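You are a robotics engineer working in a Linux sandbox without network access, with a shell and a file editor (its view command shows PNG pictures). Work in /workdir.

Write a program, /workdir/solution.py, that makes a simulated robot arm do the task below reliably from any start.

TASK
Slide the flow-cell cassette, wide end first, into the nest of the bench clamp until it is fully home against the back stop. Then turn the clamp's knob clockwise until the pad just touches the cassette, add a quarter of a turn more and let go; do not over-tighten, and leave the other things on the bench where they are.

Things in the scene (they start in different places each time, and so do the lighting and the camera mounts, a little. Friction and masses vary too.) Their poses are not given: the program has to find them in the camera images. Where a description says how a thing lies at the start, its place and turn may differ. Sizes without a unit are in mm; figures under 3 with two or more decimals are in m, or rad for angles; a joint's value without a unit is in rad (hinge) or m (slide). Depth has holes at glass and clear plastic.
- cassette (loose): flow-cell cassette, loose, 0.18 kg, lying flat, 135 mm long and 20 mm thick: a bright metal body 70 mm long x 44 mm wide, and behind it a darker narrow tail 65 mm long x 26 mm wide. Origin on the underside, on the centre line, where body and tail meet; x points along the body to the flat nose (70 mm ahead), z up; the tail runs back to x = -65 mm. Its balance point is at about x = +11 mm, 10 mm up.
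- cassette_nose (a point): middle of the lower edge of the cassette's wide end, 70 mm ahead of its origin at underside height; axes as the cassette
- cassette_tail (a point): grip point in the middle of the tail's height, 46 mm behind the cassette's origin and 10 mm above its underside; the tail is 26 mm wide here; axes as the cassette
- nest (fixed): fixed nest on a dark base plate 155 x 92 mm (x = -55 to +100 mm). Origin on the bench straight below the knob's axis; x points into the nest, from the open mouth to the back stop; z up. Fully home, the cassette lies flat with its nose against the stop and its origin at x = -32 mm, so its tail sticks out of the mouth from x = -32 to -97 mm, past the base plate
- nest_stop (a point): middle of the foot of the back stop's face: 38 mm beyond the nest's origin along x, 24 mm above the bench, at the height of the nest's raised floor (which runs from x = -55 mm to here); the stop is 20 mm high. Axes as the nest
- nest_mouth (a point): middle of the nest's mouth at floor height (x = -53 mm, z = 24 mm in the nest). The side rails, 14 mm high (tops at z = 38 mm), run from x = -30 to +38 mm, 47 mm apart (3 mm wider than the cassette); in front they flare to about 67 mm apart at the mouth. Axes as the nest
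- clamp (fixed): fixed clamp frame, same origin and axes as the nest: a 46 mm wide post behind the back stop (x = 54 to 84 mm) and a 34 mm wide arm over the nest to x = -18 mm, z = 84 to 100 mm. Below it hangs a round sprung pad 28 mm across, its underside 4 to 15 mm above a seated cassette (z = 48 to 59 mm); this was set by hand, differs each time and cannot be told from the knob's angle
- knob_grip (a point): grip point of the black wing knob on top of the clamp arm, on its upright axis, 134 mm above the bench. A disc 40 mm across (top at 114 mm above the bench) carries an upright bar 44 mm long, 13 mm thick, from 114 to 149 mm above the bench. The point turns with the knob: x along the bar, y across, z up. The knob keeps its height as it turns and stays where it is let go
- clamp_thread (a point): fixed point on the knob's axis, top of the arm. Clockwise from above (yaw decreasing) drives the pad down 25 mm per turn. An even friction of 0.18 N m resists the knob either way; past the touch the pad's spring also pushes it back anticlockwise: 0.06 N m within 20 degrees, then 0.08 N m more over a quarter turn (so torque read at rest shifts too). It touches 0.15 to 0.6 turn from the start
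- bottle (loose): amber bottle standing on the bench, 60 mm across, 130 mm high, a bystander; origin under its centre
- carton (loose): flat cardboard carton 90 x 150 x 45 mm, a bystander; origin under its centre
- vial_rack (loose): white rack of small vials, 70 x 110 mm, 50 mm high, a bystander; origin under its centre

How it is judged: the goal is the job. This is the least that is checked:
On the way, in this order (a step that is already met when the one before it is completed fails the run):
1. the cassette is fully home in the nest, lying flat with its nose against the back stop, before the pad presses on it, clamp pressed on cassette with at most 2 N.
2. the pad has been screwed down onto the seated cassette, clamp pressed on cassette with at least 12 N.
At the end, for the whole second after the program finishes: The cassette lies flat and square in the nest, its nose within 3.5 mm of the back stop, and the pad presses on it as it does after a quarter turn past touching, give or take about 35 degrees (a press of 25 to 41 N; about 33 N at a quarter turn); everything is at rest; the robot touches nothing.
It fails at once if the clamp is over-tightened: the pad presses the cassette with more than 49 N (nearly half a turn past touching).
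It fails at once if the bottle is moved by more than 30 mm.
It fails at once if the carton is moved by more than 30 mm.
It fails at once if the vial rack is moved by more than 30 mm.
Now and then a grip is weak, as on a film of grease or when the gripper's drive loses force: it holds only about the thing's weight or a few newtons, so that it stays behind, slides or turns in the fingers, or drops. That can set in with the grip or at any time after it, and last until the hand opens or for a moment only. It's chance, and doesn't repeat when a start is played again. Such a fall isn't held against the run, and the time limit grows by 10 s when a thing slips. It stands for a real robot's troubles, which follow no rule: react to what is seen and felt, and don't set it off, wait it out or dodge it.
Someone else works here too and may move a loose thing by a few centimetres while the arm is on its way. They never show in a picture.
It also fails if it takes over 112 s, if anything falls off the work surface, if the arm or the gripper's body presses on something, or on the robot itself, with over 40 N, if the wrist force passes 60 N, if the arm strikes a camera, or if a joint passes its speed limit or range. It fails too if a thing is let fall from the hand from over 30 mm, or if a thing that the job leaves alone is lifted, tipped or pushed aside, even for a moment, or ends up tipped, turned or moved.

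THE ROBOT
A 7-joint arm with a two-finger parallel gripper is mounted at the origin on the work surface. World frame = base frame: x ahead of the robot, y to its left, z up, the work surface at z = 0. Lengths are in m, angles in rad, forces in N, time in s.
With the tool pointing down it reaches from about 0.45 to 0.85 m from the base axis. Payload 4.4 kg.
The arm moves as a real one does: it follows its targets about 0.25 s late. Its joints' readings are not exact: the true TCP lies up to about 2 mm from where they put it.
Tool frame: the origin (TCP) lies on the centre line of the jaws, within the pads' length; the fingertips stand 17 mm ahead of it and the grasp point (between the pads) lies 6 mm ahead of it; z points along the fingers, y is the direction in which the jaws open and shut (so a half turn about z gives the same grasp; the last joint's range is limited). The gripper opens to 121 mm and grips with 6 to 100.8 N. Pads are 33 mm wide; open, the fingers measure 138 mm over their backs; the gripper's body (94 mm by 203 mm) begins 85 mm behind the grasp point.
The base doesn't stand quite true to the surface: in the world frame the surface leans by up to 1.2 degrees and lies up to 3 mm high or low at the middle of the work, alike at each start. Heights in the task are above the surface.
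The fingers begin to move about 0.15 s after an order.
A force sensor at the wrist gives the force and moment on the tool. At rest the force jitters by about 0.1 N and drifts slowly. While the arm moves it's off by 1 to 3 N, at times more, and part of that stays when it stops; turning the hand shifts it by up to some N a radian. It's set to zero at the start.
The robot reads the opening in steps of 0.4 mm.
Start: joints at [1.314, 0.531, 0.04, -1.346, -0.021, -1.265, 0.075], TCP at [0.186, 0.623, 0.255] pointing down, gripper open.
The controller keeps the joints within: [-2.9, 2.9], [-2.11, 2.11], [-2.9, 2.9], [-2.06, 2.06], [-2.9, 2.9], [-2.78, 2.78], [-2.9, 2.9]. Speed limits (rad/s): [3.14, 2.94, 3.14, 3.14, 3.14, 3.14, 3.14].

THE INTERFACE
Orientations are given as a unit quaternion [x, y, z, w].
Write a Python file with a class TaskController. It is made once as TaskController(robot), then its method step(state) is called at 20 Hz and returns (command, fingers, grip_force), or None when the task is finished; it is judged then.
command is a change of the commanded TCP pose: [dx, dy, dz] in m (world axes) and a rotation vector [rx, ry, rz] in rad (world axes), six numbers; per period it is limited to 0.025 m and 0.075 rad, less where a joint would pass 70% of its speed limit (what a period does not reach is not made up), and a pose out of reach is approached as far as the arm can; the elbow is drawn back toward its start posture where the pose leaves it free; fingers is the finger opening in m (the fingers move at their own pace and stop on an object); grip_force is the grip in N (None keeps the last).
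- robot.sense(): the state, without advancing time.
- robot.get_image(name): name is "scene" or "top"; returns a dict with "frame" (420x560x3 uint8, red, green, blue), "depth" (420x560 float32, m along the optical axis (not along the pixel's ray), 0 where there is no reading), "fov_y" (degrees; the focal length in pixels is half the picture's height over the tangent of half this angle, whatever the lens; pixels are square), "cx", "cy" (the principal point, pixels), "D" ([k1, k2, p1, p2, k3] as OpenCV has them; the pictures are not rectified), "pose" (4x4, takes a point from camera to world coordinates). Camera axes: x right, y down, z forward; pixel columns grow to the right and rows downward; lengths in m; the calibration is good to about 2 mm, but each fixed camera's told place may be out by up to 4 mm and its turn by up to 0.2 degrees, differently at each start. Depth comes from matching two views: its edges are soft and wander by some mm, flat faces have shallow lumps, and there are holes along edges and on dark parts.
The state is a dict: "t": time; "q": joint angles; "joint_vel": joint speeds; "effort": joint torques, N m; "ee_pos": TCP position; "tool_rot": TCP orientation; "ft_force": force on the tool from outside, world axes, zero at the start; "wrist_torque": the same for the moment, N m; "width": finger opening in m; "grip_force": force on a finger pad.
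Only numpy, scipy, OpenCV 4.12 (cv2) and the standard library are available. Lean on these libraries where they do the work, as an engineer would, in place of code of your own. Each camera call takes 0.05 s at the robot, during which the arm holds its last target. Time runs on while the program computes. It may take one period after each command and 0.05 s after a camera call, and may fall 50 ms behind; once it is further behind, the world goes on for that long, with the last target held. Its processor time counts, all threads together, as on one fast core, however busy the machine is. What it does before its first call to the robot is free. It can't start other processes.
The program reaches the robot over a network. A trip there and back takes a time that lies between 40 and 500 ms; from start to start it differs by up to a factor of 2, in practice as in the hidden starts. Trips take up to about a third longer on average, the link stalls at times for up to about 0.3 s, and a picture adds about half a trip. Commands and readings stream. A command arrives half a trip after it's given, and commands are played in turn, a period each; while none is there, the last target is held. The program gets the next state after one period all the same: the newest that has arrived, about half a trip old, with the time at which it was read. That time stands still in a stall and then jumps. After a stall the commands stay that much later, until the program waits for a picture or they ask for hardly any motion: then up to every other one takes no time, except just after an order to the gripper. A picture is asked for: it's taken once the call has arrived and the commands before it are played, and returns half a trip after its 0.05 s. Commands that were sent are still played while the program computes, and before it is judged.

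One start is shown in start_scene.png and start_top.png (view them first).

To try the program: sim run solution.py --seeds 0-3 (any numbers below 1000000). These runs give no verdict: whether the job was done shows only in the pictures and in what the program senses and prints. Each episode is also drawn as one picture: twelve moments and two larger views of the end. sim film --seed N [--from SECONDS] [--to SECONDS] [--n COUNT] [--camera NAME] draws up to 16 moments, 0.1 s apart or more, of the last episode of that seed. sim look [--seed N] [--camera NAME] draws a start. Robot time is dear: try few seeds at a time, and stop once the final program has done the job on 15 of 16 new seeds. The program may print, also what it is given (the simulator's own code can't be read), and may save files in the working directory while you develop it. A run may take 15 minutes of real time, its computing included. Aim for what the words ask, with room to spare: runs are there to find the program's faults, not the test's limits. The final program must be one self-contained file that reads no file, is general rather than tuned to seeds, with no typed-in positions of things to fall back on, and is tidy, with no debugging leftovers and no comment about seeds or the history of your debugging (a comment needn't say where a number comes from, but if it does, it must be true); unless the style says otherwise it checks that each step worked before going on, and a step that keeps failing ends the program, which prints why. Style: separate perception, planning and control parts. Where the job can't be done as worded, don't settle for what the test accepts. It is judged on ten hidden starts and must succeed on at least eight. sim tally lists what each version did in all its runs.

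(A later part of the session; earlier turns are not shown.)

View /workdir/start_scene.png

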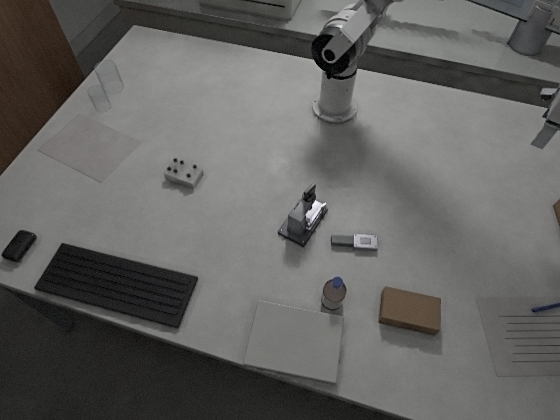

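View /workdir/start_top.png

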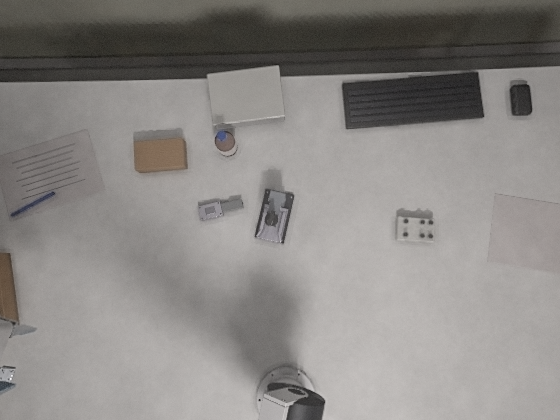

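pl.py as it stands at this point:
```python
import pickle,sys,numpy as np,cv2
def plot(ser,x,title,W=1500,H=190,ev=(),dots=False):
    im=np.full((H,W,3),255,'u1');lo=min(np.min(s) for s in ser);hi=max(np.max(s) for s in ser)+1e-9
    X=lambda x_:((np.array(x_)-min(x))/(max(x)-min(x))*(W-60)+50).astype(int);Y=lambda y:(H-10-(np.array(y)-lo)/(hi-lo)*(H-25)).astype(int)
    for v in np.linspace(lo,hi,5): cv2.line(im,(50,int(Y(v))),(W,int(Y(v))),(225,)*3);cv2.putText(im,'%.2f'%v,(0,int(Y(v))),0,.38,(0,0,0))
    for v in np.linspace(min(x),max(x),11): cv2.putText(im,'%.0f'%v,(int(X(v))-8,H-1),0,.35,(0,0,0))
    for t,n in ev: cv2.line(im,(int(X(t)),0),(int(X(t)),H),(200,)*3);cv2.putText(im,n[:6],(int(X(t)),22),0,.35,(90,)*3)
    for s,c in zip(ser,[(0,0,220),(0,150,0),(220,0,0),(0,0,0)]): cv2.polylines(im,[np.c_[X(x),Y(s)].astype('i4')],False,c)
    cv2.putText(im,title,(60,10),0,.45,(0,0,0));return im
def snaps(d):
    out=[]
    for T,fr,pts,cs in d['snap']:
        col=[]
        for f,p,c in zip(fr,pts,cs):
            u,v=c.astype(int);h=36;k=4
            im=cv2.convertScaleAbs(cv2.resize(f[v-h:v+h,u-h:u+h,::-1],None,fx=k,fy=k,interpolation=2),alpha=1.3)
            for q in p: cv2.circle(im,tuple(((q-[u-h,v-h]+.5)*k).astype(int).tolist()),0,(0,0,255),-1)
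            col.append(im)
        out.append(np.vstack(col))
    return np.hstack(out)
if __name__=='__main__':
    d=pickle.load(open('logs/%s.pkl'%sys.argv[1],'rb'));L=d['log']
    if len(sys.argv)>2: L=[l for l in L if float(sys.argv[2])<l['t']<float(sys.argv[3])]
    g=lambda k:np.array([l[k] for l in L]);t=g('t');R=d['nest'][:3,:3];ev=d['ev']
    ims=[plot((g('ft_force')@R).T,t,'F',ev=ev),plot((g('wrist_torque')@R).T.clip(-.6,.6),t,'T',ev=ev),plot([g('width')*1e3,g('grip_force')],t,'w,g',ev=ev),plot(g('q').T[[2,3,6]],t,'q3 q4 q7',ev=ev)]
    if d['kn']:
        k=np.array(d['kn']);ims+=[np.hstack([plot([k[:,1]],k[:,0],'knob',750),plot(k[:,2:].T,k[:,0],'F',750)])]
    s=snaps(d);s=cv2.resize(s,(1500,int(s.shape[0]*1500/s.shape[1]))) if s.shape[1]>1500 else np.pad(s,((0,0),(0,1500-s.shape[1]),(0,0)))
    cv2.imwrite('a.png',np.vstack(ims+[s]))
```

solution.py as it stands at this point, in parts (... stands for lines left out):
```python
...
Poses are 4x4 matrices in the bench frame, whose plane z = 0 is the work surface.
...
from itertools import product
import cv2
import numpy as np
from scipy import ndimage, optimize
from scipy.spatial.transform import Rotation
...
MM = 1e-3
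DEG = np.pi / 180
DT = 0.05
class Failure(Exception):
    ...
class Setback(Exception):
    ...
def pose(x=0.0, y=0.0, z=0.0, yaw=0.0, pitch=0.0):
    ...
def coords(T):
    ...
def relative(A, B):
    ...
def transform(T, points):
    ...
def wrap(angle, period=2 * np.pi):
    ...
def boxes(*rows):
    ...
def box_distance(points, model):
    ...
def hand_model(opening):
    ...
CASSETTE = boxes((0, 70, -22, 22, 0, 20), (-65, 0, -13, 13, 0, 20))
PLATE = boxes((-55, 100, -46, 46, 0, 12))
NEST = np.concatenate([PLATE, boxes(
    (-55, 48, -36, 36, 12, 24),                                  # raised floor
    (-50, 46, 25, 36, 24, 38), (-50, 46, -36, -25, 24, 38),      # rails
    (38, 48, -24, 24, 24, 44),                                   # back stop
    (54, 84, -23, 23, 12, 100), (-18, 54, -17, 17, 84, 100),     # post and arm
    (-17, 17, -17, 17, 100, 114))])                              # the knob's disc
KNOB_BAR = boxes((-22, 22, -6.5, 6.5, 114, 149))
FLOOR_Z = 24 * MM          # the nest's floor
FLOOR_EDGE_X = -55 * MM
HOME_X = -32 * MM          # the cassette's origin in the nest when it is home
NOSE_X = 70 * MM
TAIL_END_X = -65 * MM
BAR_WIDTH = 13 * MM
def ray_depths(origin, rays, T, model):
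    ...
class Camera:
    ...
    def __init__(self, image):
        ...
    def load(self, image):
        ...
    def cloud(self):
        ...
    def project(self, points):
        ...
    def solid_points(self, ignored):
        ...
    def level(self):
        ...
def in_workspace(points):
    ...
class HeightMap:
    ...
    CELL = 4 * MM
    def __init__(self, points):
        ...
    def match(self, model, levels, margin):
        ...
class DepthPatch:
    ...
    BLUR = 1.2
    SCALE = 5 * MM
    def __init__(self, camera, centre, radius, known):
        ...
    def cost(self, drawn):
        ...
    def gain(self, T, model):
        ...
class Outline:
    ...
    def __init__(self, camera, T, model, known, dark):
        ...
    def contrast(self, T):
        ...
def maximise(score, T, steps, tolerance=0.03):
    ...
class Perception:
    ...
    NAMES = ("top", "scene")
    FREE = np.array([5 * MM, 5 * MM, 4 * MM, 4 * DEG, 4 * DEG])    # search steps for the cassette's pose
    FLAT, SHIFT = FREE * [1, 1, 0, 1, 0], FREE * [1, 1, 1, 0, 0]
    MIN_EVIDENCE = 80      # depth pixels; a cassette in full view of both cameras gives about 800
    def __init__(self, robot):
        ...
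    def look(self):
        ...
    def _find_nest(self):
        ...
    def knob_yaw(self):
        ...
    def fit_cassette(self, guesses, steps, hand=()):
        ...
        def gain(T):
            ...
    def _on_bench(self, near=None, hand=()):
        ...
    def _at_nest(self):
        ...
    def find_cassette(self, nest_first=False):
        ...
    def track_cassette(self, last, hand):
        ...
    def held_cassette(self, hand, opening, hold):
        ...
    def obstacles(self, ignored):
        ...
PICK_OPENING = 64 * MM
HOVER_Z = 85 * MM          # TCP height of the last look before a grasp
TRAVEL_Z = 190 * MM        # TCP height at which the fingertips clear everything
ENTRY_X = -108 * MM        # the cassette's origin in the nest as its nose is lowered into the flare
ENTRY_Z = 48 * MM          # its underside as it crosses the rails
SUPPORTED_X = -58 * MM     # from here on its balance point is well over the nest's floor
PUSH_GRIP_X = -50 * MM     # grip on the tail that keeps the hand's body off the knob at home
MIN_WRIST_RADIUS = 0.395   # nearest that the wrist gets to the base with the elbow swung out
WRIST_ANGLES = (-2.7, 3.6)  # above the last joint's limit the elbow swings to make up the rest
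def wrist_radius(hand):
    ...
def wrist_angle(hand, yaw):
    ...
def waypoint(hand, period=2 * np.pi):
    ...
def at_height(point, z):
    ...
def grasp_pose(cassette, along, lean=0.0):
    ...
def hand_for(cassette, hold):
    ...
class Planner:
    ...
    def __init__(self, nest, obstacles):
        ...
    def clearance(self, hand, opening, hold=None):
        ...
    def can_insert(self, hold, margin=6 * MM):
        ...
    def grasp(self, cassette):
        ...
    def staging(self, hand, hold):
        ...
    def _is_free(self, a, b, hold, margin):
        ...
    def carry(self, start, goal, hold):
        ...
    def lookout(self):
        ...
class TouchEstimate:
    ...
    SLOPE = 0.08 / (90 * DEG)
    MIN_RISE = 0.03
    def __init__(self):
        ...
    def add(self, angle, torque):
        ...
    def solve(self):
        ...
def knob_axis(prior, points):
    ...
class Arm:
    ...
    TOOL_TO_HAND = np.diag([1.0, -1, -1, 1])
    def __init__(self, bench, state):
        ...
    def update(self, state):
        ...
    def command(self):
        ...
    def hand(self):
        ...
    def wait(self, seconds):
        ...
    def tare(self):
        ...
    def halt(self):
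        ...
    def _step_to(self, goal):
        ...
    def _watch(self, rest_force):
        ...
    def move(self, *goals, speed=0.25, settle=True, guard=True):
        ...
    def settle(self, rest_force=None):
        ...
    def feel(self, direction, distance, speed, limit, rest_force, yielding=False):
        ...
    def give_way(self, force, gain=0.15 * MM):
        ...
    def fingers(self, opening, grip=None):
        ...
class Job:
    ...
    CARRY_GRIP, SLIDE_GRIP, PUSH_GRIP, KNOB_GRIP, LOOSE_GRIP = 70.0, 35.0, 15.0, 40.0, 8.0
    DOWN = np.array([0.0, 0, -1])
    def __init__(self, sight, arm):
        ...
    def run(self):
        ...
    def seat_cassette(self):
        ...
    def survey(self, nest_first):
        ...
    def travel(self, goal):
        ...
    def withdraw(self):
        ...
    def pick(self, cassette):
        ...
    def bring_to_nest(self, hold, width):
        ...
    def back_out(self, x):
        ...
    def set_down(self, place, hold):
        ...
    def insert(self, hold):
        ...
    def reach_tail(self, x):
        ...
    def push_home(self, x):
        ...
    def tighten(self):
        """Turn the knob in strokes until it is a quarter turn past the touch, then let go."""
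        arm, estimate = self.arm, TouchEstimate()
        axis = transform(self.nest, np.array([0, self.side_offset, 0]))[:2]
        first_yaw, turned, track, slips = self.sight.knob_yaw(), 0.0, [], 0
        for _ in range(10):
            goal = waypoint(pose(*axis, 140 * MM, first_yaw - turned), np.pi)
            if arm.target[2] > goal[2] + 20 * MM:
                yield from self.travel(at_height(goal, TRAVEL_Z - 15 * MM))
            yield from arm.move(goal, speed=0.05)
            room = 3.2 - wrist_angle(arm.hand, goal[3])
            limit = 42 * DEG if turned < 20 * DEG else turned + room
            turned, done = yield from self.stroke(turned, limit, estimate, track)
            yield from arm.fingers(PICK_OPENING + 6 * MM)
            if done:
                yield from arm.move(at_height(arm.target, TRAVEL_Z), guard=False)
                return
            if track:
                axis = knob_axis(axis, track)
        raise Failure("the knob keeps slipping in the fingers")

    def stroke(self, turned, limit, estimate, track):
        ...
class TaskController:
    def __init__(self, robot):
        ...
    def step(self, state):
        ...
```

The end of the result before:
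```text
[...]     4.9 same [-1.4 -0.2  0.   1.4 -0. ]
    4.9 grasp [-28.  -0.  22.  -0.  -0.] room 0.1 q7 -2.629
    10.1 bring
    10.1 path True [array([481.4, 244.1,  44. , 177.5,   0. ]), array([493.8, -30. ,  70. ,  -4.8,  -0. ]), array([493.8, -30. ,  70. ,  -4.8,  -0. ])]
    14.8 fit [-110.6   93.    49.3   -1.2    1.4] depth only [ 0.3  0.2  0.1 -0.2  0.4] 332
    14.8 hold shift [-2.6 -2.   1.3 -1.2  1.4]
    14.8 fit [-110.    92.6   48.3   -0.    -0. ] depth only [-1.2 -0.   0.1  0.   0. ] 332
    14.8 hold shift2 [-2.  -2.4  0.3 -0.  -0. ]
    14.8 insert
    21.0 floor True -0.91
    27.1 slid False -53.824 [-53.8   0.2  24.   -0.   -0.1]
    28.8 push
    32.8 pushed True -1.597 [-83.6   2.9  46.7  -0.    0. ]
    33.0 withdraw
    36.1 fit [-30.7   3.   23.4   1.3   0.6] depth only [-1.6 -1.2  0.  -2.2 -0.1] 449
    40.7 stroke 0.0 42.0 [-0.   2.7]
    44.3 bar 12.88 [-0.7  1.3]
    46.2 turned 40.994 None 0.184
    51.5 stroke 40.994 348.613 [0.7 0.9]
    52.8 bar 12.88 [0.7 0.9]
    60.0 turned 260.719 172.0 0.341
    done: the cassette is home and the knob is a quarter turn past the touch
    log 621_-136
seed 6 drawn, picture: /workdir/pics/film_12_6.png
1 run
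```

```bash
cd /workdir; python3 - <<'E'
s=open('dev.py').read()
s=s.replace('''            yield from arm.fingers(PICK_OPENING + 6 * MM)
''','''            if done:
                dbg('sweep'); yield from arm.wait(1.5); F0=arm.force*0
                for rate,deg in ((35,115),(-10,50),(-35,65)):
                    for i in range(int(deg/abs(rate)/DT)):
                        arm.target[3]+=np.sign(rate)*abs(rate)*DEG*DT; arm.give_way(arm.force); yield
                    yield from arm.wait(1.0)
            yield from arm.fingers(PICK_OPENING + 6 * MM)
''')
open('sweep.py','w').write(s)
E
sim run sweep.py --seeds 1 | tee out.txt; n=$(grep ' log ' out.txt | awk '{print $2}'); python3 pl.py $n; python3 - $n <<'E'
from pl import *
d=pickle.load(open('logs/%s.pkl'%sys.argv[1],'rb'));t0=[t for t,n in d['ev'] if n=='bar'][-1]
L=[l for l in d['log'] if l['t']>t0];t=np.array([l['t'] for l in L]);a=-np.degrees([l['now'][3] for l in L]);T=np.array([l['wrist_torque'][2] for l in L])
cv2.imwrite('b.png',np.vstack([plot([T],a,'T vs angle',H=600),plot([T],t,'T',H=300),plot([a],t,'a')]))
E
```

View /workdir/b.png

View /workdir/a.png

```text
seed 1: ran (78.12 s, 1.0 s of it while the program computed)
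  peaks (forces smoothed over 0.04 s; joint_speed as a share of its limit): {'wrist_N': 10.22, 'joint_speed': 0.48}
  printed:
    0.0 nest score 0.513
    0.0 nest [518.1 -37.2   0.   18.    0. ] [-3.1  5.6  0.   0.2  0. ]
    0.0 match 0.856
    0.0 fit [ 94.  146.7   0.   40.4  -0. ] depth only [-0.3 -0.2  0.  -1.2  0. ] 787
    0.0 pick
    5.4 match 0.469
    5.4 fit [ 92.2 143.6   0.   41.4  -0. ] depth only [-0.6 -2.2  0.   0.6  0. ] 292
    5.4 same [-3.4 -1.1  0.   1.  -0. ]
    5.4 grasp [-28.    0.   22.7   0.    2.5] room 0.017 q7 -0.825
    10.7 bring
    10.7 path True [array([547.5, 107.5,  44.7,  58.4,   2.5]), array([381.6,  81. ,  44.7,  58.4,   2.5]), array([381.6,  81. ,  70.7,  18. ,   2.5]), array([395.7,  54.4,  70.7,  18. ,   2.5]), array([395.7,  54.4,  70.7,  18. ,   2.5])]
    14.1 fit [-62.7 127.5  48.4  -0.1   0.1] depth only [ 0.1 -0.3  0.2  0.8 -0.5] 238
    14.1 hold shift [-2.7  2.5  0.4 -0.1  0.1]
    14.1 fit [-63.3 127.7  48.   -0.    0. ] depth only [-1.   2.4 -0.6  0.   0. ] 235
    14.1 hold shift2 [-3.3  2.7 -0.  -0.  -0. ]
    14.1 insert
    20.7 floor True 0.093
    26.3 slid False -57.724 [-57.7   0.2  24.9  -0.   -0.1]
    28.0 push
    32.5 pushed True -0.509 [-82.5  -2.1  46.6  -0.    0. ]
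    32.6 withdraw
    35.6 fit [-30.3  -0.3  23.   -1.    0.4] depth only [-0.9  0.1 -0.4  0.8 -0.9] 289
    40.0 stroke 0.0 42.0 [ 0.  -2.4]
    43.7 bar 12.88 [-0.5 -3.7]
    45.7 turned 40.85 None 0.189
    51.0 stroke 40.85 367.747 [ 1.8 -3.6]
    52.3 bar 12.88 [ 1.8 -3.6]
    59.9 turned 275.843 187.0 0.337
    59.9 sweep
    done: the cassette is home and the knob is a quarter turn past the touch
    log 518_-37
seed 1 drawn, picture: /workdir/pics/film_13_1.png
1 run
```

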